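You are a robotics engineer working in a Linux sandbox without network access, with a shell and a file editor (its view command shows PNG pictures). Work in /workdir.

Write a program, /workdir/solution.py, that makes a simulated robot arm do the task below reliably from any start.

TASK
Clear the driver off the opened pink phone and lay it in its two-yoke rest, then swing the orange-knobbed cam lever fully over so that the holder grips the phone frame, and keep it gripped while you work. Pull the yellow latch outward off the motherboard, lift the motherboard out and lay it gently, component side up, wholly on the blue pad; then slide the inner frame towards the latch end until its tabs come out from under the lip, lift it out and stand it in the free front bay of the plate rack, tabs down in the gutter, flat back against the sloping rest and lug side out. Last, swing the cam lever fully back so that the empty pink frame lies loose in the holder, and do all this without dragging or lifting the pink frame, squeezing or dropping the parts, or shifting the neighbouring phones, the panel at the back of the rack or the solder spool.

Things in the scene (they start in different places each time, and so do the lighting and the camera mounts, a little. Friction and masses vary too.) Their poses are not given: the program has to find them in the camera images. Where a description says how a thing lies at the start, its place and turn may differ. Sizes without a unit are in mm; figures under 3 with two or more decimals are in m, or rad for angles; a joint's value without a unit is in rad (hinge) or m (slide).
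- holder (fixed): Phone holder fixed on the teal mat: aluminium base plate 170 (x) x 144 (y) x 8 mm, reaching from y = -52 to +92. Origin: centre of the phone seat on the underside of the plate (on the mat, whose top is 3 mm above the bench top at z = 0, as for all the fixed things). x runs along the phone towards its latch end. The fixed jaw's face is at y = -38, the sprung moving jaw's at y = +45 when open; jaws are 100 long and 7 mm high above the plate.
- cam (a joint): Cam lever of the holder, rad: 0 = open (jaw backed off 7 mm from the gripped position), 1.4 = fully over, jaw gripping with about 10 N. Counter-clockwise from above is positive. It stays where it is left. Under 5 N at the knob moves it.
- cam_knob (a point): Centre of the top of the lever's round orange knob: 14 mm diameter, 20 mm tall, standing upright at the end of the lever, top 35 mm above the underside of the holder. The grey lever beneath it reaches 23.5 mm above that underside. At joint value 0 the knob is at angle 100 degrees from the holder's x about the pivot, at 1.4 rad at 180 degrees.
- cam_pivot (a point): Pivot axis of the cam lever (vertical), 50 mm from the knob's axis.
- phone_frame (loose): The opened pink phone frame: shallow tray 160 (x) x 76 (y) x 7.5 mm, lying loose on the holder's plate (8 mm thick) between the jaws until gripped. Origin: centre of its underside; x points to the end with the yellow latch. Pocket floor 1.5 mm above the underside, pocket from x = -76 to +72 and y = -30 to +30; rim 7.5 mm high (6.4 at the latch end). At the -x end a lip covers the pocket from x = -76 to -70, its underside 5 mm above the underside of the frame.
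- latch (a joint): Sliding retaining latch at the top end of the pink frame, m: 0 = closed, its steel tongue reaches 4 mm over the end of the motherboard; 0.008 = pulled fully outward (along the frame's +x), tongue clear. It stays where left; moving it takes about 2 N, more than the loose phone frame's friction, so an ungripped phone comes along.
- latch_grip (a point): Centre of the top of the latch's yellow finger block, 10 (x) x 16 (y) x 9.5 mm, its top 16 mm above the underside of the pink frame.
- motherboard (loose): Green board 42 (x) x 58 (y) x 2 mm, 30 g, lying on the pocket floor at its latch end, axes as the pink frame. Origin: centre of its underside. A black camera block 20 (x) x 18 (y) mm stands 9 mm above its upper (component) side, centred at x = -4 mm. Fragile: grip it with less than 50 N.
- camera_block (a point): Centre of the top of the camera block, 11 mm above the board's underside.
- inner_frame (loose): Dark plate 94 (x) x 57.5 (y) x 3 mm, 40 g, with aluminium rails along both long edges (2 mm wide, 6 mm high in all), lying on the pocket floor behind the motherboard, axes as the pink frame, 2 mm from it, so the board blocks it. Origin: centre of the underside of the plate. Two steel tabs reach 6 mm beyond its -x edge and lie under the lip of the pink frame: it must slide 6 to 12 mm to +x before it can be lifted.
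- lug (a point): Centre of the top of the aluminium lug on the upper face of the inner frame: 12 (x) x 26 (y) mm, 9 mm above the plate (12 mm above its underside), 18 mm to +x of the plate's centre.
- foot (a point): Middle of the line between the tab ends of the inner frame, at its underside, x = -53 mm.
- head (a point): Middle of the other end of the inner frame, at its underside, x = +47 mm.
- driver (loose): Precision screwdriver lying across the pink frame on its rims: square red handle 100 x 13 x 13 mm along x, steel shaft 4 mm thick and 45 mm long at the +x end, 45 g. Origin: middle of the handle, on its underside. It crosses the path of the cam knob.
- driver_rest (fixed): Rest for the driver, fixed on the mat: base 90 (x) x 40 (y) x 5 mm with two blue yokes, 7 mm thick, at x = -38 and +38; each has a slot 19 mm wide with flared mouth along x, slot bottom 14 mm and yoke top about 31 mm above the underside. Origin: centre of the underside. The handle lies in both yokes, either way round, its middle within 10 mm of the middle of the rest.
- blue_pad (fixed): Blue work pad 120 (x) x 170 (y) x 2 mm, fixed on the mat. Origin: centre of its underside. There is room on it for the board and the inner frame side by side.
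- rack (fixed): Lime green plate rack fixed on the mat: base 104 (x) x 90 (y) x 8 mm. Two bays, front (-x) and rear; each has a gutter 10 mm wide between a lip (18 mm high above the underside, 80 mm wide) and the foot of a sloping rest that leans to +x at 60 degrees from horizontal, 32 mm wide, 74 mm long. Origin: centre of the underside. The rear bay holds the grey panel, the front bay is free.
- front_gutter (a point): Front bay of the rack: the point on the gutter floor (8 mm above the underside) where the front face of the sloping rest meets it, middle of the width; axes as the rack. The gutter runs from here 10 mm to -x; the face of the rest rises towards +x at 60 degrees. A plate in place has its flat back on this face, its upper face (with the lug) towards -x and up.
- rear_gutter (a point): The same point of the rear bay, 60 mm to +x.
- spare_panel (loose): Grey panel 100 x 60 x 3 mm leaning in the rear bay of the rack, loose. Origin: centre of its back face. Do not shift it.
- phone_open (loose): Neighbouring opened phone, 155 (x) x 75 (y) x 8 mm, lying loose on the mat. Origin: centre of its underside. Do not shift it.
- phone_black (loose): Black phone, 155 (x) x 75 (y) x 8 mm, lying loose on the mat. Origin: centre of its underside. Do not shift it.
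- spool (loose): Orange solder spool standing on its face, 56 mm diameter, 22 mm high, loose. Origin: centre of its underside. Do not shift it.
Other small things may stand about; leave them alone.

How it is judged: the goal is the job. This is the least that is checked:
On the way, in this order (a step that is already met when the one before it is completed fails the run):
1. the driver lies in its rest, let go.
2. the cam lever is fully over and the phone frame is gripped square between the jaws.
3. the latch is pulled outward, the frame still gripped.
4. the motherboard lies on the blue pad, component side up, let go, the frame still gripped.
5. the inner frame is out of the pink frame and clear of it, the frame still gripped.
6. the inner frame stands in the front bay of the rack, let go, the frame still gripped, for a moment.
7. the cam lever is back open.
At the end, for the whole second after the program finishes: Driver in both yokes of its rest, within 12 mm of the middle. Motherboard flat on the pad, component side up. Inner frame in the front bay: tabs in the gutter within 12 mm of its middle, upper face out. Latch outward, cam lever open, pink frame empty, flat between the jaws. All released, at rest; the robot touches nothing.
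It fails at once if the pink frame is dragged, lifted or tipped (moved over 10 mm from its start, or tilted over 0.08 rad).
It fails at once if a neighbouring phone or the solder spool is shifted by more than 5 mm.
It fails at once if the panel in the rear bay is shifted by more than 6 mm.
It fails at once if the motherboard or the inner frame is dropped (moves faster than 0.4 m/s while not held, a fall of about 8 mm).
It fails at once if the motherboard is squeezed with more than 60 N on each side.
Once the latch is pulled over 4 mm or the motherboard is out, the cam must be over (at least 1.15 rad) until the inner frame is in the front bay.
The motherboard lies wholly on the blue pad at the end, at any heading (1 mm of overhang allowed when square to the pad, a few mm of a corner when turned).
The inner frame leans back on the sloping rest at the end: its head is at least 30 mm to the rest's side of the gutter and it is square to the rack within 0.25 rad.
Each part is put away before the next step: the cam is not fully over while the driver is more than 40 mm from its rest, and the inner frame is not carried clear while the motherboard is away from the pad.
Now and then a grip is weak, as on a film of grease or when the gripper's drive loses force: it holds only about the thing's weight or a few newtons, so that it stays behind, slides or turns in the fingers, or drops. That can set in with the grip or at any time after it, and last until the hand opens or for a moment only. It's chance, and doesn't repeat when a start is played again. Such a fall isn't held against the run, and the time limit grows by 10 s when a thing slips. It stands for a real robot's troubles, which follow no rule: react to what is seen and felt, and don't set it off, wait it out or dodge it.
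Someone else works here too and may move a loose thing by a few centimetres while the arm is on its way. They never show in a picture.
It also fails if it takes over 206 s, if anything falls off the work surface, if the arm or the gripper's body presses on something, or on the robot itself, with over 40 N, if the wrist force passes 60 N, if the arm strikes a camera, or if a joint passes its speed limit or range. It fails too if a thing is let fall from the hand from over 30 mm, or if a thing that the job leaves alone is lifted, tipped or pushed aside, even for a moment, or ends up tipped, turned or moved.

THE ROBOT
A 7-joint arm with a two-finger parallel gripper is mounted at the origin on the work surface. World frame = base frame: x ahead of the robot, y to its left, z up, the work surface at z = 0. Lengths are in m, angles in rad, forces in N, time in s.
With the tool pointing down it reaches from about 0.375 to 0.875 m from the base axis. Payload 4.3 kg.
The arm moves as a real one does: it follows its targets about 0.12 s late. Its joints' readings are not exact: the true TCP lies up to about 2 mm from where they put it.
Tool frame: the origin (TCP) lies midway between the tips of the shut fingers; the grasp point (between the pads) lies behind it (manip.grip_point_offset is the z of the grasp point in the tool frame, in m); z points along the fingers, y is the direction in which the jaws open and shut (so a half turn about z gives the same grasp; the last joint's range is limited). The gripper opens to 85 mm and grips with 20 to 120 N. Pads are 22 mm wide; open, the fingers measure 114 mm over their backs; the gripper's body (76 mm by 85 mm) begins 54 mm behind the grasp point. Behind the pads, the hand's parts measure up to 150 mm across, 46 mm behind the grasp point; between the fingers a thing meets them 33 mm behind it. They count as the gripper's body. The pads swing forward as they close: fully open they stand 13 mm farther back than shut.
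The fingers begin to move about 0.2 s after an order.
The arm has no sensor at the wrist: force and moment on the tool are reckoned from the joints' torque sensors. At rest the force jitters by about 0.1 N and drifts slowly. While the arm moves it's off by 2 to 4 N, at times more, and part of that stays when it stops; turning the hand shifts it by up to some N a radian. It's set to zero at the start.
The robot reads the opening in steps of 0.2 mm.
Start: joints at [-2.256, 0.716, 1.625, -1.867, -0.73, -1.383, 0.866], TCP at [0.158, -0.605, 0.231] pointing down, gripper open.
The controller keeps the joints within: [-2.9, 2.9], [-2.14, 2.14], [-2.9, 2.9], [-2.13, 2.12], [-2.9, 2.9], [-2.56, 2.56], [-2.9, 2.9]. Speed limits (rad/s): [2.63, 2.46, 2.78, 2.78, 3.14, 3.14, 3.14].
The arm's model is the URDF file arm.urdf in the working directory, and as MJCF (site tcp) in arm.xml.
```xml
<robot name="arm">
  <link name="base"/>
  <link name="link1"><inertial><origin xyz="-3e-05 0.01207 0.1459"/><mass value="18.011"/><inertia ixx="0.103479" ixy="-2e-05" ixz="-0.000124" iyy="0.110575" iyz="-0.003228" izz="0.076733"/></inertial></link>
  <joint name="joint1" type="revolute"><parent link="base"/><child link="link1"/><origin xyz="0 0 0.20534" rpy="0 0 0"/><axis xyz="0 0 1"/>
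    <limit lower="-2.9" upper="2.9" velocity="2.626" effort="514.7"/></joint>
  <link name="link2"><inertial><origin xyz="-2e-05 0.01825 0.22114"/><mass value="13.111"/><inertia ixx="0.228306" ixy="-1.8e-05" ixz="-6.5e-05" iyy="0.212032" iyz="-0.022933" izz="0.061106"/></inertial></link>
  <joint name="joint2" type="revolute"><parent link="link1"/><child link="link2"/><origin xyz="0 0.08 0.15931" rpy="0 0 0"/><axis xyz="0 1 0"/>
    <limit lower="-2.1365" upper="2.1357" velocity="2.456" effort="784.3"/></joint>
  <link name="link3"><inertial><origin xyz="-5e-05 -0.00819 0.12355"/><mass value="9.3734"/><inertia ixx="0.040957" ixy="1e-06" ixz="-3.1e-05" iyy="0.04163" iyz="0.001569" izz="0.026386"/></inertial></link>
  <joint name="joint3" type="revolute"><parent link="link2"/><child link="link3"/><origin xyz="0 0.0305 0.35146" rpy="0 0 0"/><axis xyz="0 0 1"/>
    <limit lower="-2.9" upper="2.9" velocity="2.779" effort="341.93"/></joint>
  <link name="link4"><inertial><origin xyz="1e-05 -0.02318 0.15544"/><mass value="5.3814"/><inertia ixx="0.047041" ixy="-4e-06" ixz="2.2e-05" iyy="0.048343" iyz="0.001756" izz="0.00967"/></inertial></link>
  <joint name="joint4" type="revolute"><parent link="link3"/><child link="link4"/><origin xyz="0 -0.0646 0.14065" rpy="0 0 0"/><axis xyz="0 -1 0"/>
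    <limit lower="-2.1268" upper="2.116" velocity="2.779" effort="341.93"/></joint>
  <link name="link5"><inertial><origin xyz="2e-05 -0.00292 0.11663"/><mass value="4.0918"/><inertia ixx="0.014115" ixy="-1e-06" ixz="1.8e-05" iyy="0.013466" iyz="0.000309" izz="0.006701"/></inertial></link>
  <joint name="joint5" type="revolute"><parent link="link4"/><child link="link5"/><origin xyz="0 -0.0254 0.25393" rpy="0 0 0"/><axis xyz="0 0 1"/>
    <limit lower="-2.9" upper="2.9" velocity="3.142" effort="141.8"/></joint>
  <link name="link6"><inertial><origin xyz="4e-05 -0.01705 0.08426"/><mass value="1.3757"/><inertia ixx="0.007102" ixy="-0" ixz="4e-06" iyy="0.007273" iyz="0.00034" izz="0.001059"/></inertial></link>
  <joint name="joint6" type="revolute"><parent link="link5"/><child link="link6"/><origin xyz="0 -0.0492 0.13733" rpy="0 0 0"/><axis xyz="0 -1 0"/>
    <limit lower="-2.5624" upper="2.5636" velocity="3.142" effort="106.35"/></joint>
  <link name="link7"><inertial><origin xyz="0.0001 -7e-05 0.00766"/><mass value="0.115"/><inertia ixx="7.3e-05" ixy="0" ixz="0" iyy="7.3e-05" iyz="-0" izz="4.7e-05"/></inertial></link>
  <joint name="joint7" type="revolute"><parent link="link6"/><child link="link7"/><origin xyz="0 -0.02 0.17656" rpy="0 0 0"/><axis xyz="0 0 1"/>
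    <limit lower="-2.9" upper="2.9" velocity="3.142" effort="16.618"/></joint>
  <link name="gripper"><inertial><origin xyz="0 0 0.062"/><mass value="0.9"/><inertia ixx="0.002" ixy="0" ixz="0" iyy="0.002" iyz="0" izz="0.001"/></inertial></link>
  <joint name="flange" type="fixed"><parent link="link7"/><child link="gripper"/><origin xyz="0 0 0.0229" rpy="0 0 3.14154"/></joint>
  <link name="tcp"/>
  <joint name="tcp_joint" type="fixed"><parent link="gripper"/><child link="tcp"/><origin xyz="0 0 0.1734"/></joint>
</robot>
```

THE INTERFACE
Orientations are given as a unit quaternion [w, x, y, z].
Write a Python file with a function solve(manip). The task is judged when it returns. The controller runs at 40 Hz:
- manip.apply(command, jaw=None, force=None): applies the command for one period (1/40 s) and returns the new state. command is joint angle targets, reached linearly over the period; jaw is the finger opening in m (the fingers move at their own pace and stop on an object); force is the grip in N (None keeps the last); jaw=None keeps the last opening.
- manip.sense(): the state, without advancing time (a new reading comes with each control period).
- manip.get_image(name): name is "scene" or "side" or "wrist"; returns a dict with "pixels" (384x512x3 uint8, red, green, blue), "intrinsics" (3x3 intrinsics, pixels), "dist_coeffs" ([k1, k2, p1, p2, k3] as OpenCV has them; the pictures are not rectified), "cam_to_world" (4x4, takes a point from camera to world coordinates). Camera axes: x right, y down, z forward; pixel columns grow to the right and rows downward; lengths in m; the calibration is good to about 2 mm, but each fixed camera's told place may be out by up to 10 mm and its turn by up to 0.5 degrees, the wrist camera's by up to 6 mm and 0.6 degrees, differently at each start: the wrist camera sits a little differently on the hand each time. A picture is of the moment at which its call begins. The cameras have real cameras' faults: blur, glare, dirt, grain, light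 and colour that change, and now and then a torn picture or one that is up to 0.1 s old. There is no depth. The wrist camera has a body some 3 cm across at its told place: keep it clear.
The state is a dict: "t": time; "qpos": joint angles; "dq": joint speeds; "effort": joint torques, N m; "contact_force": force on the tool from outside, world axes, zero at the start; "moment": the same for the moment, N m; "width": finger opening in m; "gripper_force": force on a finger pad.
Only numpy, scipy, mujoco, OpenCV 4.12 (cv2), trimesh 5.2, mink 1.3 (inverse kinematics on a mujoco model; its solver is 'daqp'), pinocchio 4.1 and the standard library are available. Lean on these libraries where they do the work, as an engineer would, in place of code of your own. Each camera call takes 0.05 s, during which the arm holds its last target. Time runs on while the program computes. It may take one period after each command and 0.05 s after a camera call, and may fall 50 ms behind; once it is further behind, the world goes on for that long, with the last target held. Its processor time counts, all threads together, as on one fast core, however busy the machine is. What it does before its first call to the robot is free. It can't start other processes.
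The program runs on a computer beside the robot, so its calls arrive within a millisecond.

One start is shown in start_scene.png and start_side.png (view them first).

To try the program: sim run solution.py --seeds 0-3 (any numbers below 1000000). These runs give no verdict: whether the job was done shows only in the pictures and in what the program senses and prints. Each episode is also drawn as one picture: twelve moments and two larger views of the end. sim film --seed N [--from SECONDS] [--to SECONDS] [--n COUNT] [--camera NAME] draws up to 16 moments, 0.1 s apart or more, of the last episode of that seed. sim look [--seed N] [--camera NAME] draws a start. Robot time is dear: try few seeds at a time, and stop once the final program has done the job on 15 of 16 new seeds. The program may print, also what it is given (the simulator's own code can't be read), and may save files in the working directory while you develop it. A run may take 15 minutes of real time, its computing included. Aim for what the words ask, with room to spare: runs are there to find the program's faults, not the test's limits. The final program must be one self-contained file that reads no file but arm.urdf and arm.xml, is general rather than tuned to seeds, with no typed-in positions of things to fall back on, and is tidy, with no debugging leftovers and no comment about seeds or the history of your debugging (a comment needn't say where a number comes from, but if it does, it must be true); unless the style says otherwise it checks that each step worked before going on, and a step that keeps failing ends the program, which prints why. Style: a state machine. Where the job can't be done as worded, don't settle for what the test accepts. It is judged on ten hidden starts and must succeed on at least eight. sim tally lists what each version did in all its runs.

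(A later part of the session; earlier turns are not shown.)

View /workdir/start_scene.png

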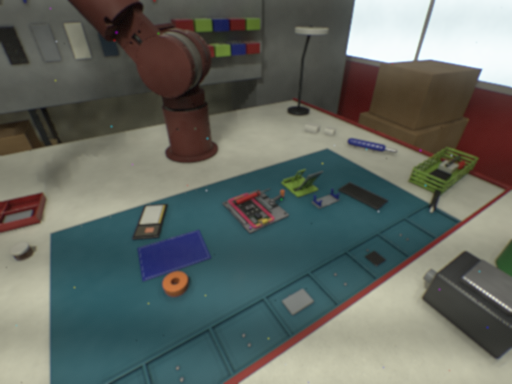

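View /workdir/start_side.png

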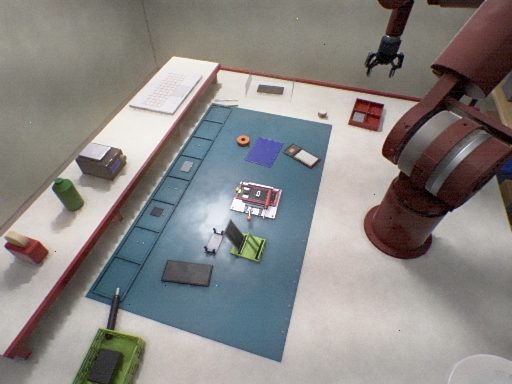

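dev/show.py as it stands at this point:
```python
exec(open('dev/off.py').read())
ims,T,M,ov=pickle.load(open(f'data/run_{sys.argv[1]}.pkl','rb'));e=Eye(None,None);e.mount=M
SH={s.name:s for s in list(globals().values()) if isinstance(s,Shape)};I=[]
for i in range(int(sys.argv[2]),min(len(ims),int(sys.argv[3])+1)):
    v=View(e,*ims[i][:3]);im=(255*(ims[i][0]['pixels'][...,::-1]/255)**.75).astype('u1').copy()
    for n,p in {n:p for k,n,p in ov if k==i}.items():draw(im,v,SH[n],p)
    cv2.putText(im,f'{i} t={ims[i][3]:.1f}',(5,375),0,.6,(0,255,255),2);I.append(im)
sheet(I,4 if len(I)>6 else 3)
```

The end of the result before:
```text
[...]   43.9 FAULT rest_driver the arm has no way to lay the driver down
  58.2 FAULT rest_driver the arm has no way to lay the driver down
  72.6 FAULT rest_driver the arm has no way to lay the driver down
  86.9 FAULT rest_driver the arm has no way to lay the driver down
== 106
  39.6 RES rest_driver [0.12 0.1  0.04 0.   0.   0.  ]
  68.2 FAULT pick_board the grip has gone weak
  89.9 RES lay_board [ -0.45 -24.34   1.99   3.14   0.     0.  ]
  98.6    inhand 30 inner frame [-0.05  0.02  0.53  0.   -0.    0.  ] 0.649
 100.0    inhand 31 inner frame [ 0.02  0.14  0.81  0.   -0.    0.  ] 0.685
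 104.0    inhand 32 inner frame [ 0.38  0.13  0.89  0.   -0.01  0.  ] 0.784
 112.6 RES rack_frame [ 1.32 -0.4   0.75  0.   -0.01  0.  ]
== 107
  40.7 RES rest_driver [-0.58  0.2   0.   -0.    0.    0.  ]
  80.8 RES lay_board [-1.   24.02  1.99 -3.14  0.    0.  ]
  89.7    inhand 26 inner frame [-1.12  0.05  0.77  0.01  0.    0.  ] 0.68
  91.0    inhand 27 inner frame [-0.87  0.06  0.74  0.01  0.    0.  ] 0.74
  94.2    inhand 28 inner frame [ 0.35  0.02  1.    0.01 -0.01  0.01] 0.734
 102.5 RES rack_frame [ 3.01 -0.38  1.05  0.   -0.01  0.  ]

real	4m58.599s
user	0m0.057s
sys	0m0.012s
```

```bash
cd /workdir; grep -E "see (6|7) |creep" data/log_105.txt | head -14 | cut -c1-150; sed -n '/> pick_driver/,/> rest_driver/p' data/log_101.txt | cut -c1-150;  python dev/show.py 105 6 7;  cp $(grep -o '/workdir/pics/.*_101.png' out.txt) m2.png; for s in $(seq 100 107); do grep -E "see (5|8) driver \[" data/log_$s.txt | awk '{printf "%s | ",$0}'; echo; done
```

View /workdir/m.png

View /workdir/m2.png

```text
  15.6   creep [ 0.  -0.  -8.5] contact left [-0.    0.   -3.98] Fmax [-2.26  2.17 19.94] Fend [-0.51  1.39 -0.16] grip 0.0
  20.7    see 6 rack [406.56 375.12   2.96  -0.04   0.     0.  ] 1.0
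  22.1    see 7 driver rest [522.99 367.59   2.99   1.51   0.     0.  ] 1.0
  26.8   creep [  0.   -0.  -14.5]  left [-0. -0. -0.] Fmax [ 2.08 -0.23 -0.05] Fend [ 1.74 -0.51 -0.38] grip 0.0
  27.1   creep [-0.  -0.   0.5]  left [-0.  0.  0.] Fmax [ 0.21  0.2  -0.24] Fend [-0.08  0.26 -0.11] grip 0.0
  28.8   creep [ 0.  0. 12.]  left [-0.  0.  0.] Fmax [-1.86 -0.3  -0.1 ] Fend [-0.61 -1.   -0.39] grip 12.068
  32.0   creep [  0.     0.   -28.95] contact left [  0.    -0.   -13.72] Fmax [-5.53 -2.91 40.09] Fend [ 0.33 -0.48  0.84] grip 33.116
  33.4   creep [ 0.  0. 15.]  left [-0.  0.  0.] Fmax [ 0.07 -0.81 -1.23] Fend [-0.23  0.87  0.49] grip 0.0
  41.7   creep [  0.   -0.  -14.5]  left [-0. -0. -0.] Fmax [-1.35  0.89 -0.15] Fend [-0.86  0.84 -0.67] grip 0.0
  42.0   creep [-0.  -0.   0.5]  left [-0.  0.  0.] Fmax [0.36 0.8  0.08] Fend [0.36 0.8  0.08] grip 0.0
  43.7   creep [ 0.  0. 12.]  left [-0.  0.  0.] Fmax [ 2.63  0.94 -8.6 ] Fend [ 1.86  1.57 -7.94] grip 31.257
  46.3   creep [  0.     0.   -28.93] contact left [  0.    -0.   -17.63] Fmax [-7.98 -1.27 33.47] Fend [ 0.59 -1.76  0.98] grip 31.219
  47.7   creep [ 0.  0. 15.]  left [-0.  0.  0.] Fmax [-0.85  1.95 -2.9 ] Fend [-2.52  2.   -0.17] grip 0.0
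  56.1   creep [  0.   -0.  -14.5]  left [-0. -0. -0.] Fmax [0.94 3.12 1.42] Fend [1.35 1.87 1.04] grip 0.0
  23.0 > pick_driver
  24.5    see 8 driver [566.66 -34.34  17.65   1.58   0.     0.  ] 0.939
  25.9    see 9 driver [566.69 -34.04  17.74   1.58   0.     0.  ] 0.855
  27.3   creep [  0.   -0.  -14.5]  left [ 0. -0. -0.] Fmax [ 1.66  0.2  -0.87] Fend [1.14 0.74 0.41] grip 0.0
  27.7   creep [ 0.  -0.   0.5]  left [-0.  0.  0.] Fmax [-0.24 -0.39 -0.9 ] Fend [-0.24 -0.39 -0.9 ] grip 0.0
  28.2   grip 12.028 force 31.924 peak 33.023 dF [-0.94 -0.9   4.59]
  29.3 FAULT pick_driver the grip has gone weak
  29.3 > free_hand
  30.4   creep [ 0.  0. 15.]  left [-0.  0.  0.] Fmax [ 1.19  1.74 -0.62] Fend [ 1.09  1.46 -0.82] grip 0.0
  30.4 < free_hand None
  30.4 > pick_driver
  31.9    see 10 driver [566.35 -33.92  17.7    1.58   0.     0.  ] 0.939
  35.2    see 11 driver [566.19 -33.67  17.79   1.58  -0.01  -0.  ] 0.909
  35.2    see 11 driver [565.82 -23.15  16.42  -1.56  -0.05  -0.  ] 0.712
  35.3    see 12 driver [566.54 -34.03  18.06   1.59   0.     0.  ] 0.955
  35.3    see 12 driver [566.59 -35.55  17.98  -1.56   0.02   0.  ] 0.682
  35.3    stereo 11 driver [566.45 -33.92  18.4    1.58  -0.    -0.  ] 0.917
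  35.3    stereo 11 driver [566.36 -23.93  18.45  -1.55  -0.09  -0.  ] 0.705
  35.4    stereo 11 driver [566.45 -33.92  18.41   1.58  -0.     0.  ] 0.917
  35.4    stereo 11 driver [566.43 -35.48  18.04  -1.56   0.01   0.  ] 0.659
  37.6    see 13 driver [566.31 -33.63  17.67   1.58   0.     0.  ] 0.902
  38.9   creep [  0.   -0.  -14.5]  left [ 0. -0. -0.] Fmax [-2.08 -0.85  0.38] Fend [-2.08 -0.85  0.38] grip 0.0
  39.3   creep [ 0.  -0.   0.5]  left [-0.  0.  0.] Fmax [-0.28 -0.52 -0.09] Fend [-0.07 -0.48 -0.14] grip 0.0
  39.8   grip 12.028 force 31.831 peak 32.937 dF [-0.78 -0.48  4.07]
  41.0   creep [ 0.  0. 12.]  left [-0.  0.  0.] Fmax [ 0.91  0.33 -6.71] Fend [ 1.29  0.25 -6.43] grip 31.203
  41.1    inhand 14 driver [ 0.05 -0.01  0.26 -0.   -0.01  0.  ] 0.832
  41.1 < pick_driver None
  41.1 > rest_driver
  18.5    see 5 driver [594.84  37.66  17.4    1.4    0.     0.  ] 0.924 |   25.4    see 8 driver [595.04  37.36  17.44   1.4    0.     0.  ] 1.0 | 
  19.1    see 5 driver [566.22 -34.6   17.61   1.58   0.     0.  ] 0.909 |   24.5    see 8 driver [566.66 -34.34  17.65   1.58   0.     0.  ] 0.939 | 
  19.0    see 5 driver [468.68  95.72  17.63   1.6    0.     0.  ] 0.955 |   26.2    see 8 driver [468.99  95.76  17.6    1.6    0.     0.  ] 0.97 | 
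  19.2    see 5 driver [491.75   2.3   17.42   1.83   0.     0.  ] 0.955 |   26.0    see 8 driver [492.11   2.2   17.46   1.82   0.     0.  ] 0.97 | 
  18.6    see 5 driver [525.83  19.67  17.51   1.45   0.     0.  ] 0.939 |   25.0    see 8 driver [526.36  19.74  17.55   1.45   0.     0.  ] 0.939 | 
  18.8    see 5 driver [457.66 148.68  17.44   1.73   0.     0.  ] 0.977 |   23.9    see 8 driver [457.87 148.91  17.45   1.72   0.     0.  ] 0.97 | 
  18.9    see 5 driver [513.1  -37.11  17.76   1.65   0.     0.  ] 0.939 |   24.9    see 8 driver [513.42 -37.11  17.79   1.65   0.     0.  ] 0.939 | 
  19.2    see 5 driver [571.17 -49.35  17.5    1.9    0.     0.  ] 0.939 |   25.7    see 8 driver [571.65 -49.09  17.54   1.9    0.     0.  ] 0.97 |
```

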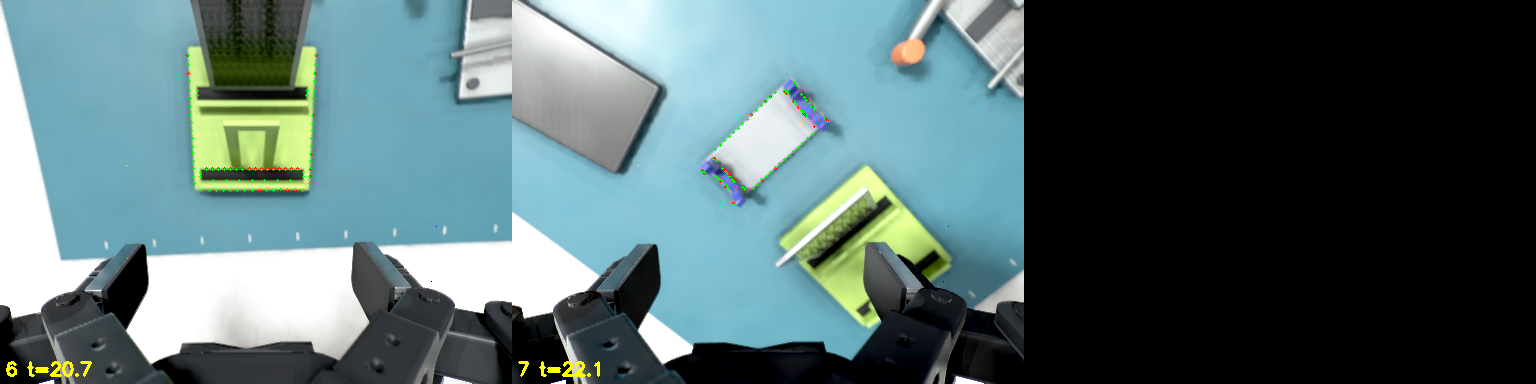

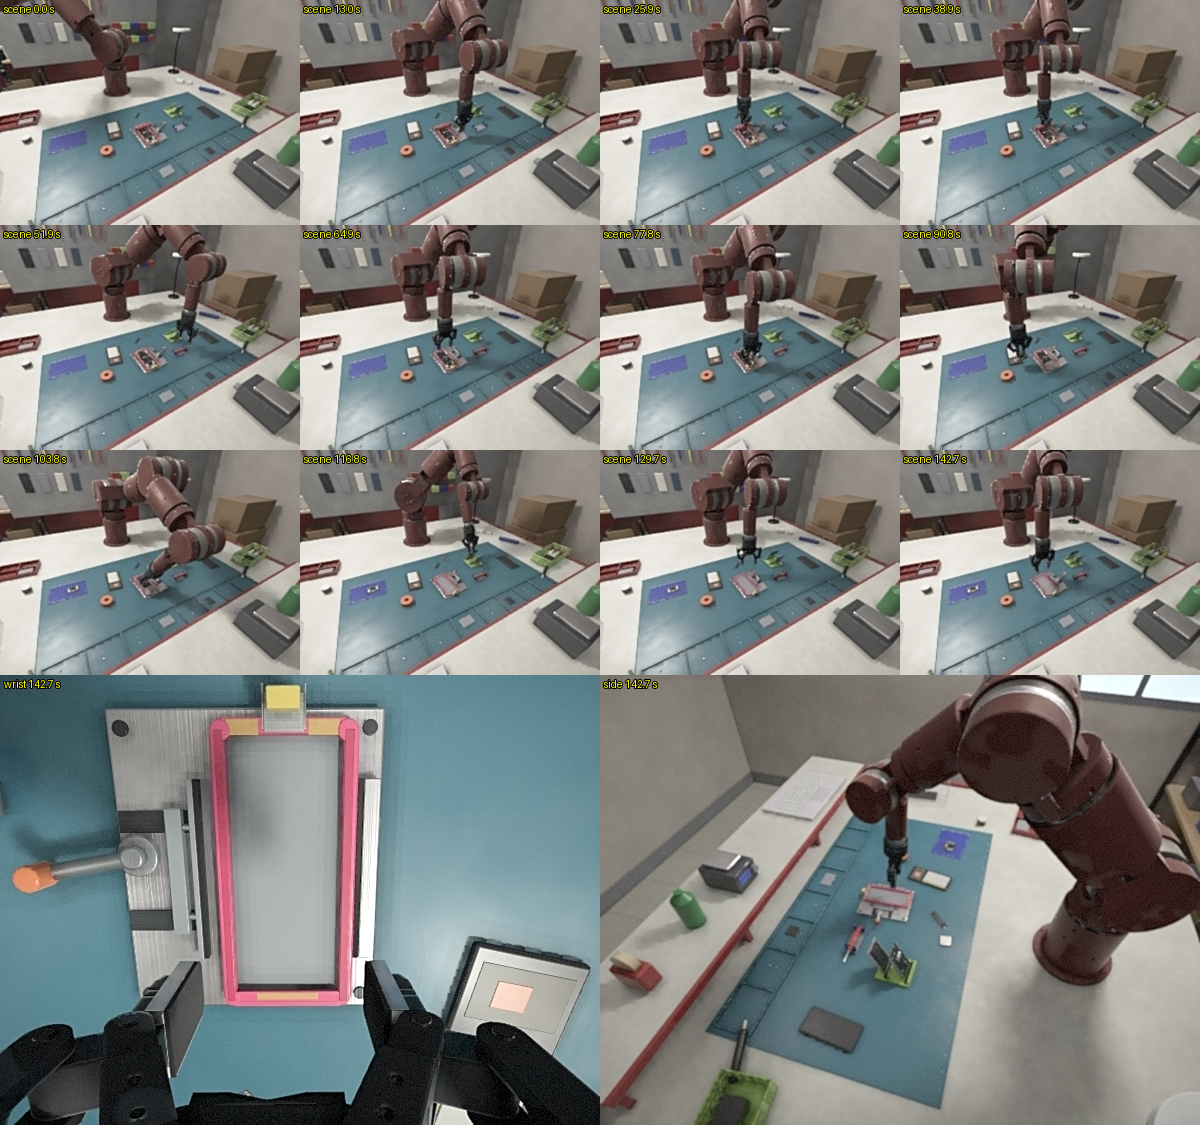

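```bash
cd /workdir; for s in $(seq 200 319); do f=$(sim look --seed $s --camera side | awk '{print $2}'); mv $f looks/side_$s.png; done; cat > dev/lay.py <<'E'
exec(open('dev/off.py').read())
from multiprocessing import Pool
K=np.array([[314.9,0,248.8],[0,314.1,193.3],[0,0,1]]);D=np.array([-0.0514,0.0538,-0.0002,0.0007,-0.0175])
T=np.array([[-0.9549,-0.2312,0.1861,0.3295],[-0.2964,0.7091,-0.6398,0.75],[0.016,-0.6661,-0.7457,0.9096],[0,0,0,1]]);K[:2]*=2
hand_hulls=lambda o:[]
def one(f):
    cv2.setNumThreads(0);e=Eye(None,None);v=View(e,dict(pixels=cv2.resize(cv2.imread(f)[...,::-1],None,fx=2,fy=2,interpolation=2),intrinsics=K,dist_coeffs=D,cam_to_world=T),T,0)
    return int(f[11:-4]),[tuple(e.search_area(sh,v,(540,0,3),r)) for sh,r in [(HOLDER,(100,130)),(RACK,(170,430)),(REST,(170,430)),(PAD,(170,430))]]
pickle.dump(dict(Pool(4).map(one,glob.glob('looks/*.png'))),open('data/layouts.pkl','wb'))
E
OMP_NUM_THREADS=1 python dev/lay.py; cat > dev/lay2.py <<'E'
exec(open('dev/off.py').read())
L=pickle.load(open('data/layouts.pkl','rb'));rel=lambda a,b:np.r_[xyz(inv(a)@b)[:2].round(),yaw_of(inv(a)@b)]
G={s:[p for p,q in v] for s,v in L.items() if abs(yaw_of(v[0][0]))<.45 and abs(yaw_of(v[1][0]))<.45 and abs(np.cos(yaw_of(v[2][0])))<.5 and min(q for p,q in v)>.7 and norm(rel(v[0][0],v[2][0])[:2])>110 and norm(rel(v[0][0],v[1][0])[:2])>110};print(len(L),len(G));pickle.dump(G,open('data/good.pkl','wb'))
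for n,i,j,o in [('rest-rack',1,2,at(60)),('rack-knob',0,1,at(-60,130)),('rack-holder',0,1,at(-60,0)),('rest-knob',0,2,at(0,130)),('rest-holder',0,2,at()),('rest-pad',3,2,at())]:
    print(n)
    for s in sorted(G,key=lambda s:norm(rel(G[s][i]@o,G[s][j])[:2]))[:7]:print('  ',s,rel(G[s][i],G[s][j]),xyz(G[s][j])[:2].round())
for i in range(4):
    P=np.array([np.r_[xyz(v[i])[:2],norm(xyz(v[i])),np.arcsin(np.sin(2*yaw_of(v[i])))/2] for v in G.values()]);print(i,P.min(0),P.max(0))
E
python dev/lay2.py
```

```text
168 118
rest-rack
   257 [103.     3.     1.55] [639. 200.]
   235 [104.    -3.     1.55] [ 649. -214.]
   45 [106.    -7.     1.65] [634. 257.]
   234 [113.    15.     2.02] [ 643. -191.]
   290 [124.    -6.     1.87] [571. 352.]
   294 [123.  -15.    1.7] [ 539. -345.]
   201 [128.   -15.     1.59] [585. 203.]
rack-knob
   276 [-70.   193.    -0.18] [458. 240.]
   201 [-48.   208.     0.04] [457. 200.]
   306 [-24.   205.    -0.32] [440. 270.]
   23 [-47.   217.     0.04] [486. 315.]
   268 [-23.   214.    -0.05] [469. 335.]
   255 [-144.    173.     -0.03] [371. 252.]
   222 [-82.  222.   -0.3] [504. 343.]
rack-holder
   24 [ -94.  -168.    -0.2] [ 540. -225.]
   243 [ -99.   -168.     -0.28] [ 553. -242.]
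   203 [-156.    162.      0.29] [419. 287.]
   255 [-144.    173.     -0.03] [371. 252.]
   276 [-70.   193.    -0.18] [458. 240.]
   7 [-173.    162.      0.25] [444. 231.]
   261 [-213.   139.     0.2] [378. 273.]
rest-knob
   5 [-10.   201.     1.74] [602. 294.]
   272 [ 45.   195.     1.54] [591. 194.]
   297 [ -1.  210.    1.7] [592. 274.]
   36 [-48.   196.     1.74] [540. 298.]
   210 [ 70.   182.     1.61] [704. 192.]
   229 [-33.   211.     1.82] [552. 169.]
   290 [-36.   214.     1.81] [571. 352.]
rest-holder
   311 [  39.   -140.      1.56] [ 647. -204.]
   244 [  12.   -153.      1.29] [ 612. -142.]
   233 [  60.   -147.      1.66] [ 619. -251.]
   308 [  46.   -160.      1.36] [ 547. -170.]
   19 [ -21.   -170.      1.77] [ 554. -226.]
   319 [169.    34.     1.44] [697. 156.]
   263 [139.   103.     1.68] [658. 195.]
rest-pad
   297 [110.  -33.    1.7] [592. 274.]
   239 [117.   -5.    1.5] [ 646. -258.]
   33 [-121.      1.     -1.38] [ 639. -314.]
   249 [122.    10.     1.41] [ 649. -312.]
   299 [121.    25.     1.57] [541. 335.]
   285 [118.    64.     1.35] [ 644. -231.]
   36 [-137.    -14.     -1.39] [540. 298.]
0 [ 478.13 -129.19  479.05   -0.2 ] [657.1  146.44 657.86   0.34]
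1 [ 370.82 -458.78  448.18   -0.22] [610.25 422.89 700.58   0.29]
2 [ 510.23 -367.93  546.02   -0.31] [710.99 376.18 739.36   0.26]
3 [ 366.16 -458.4   429.76   -0.15] [615.64 426.11 745.21   0.16]
```

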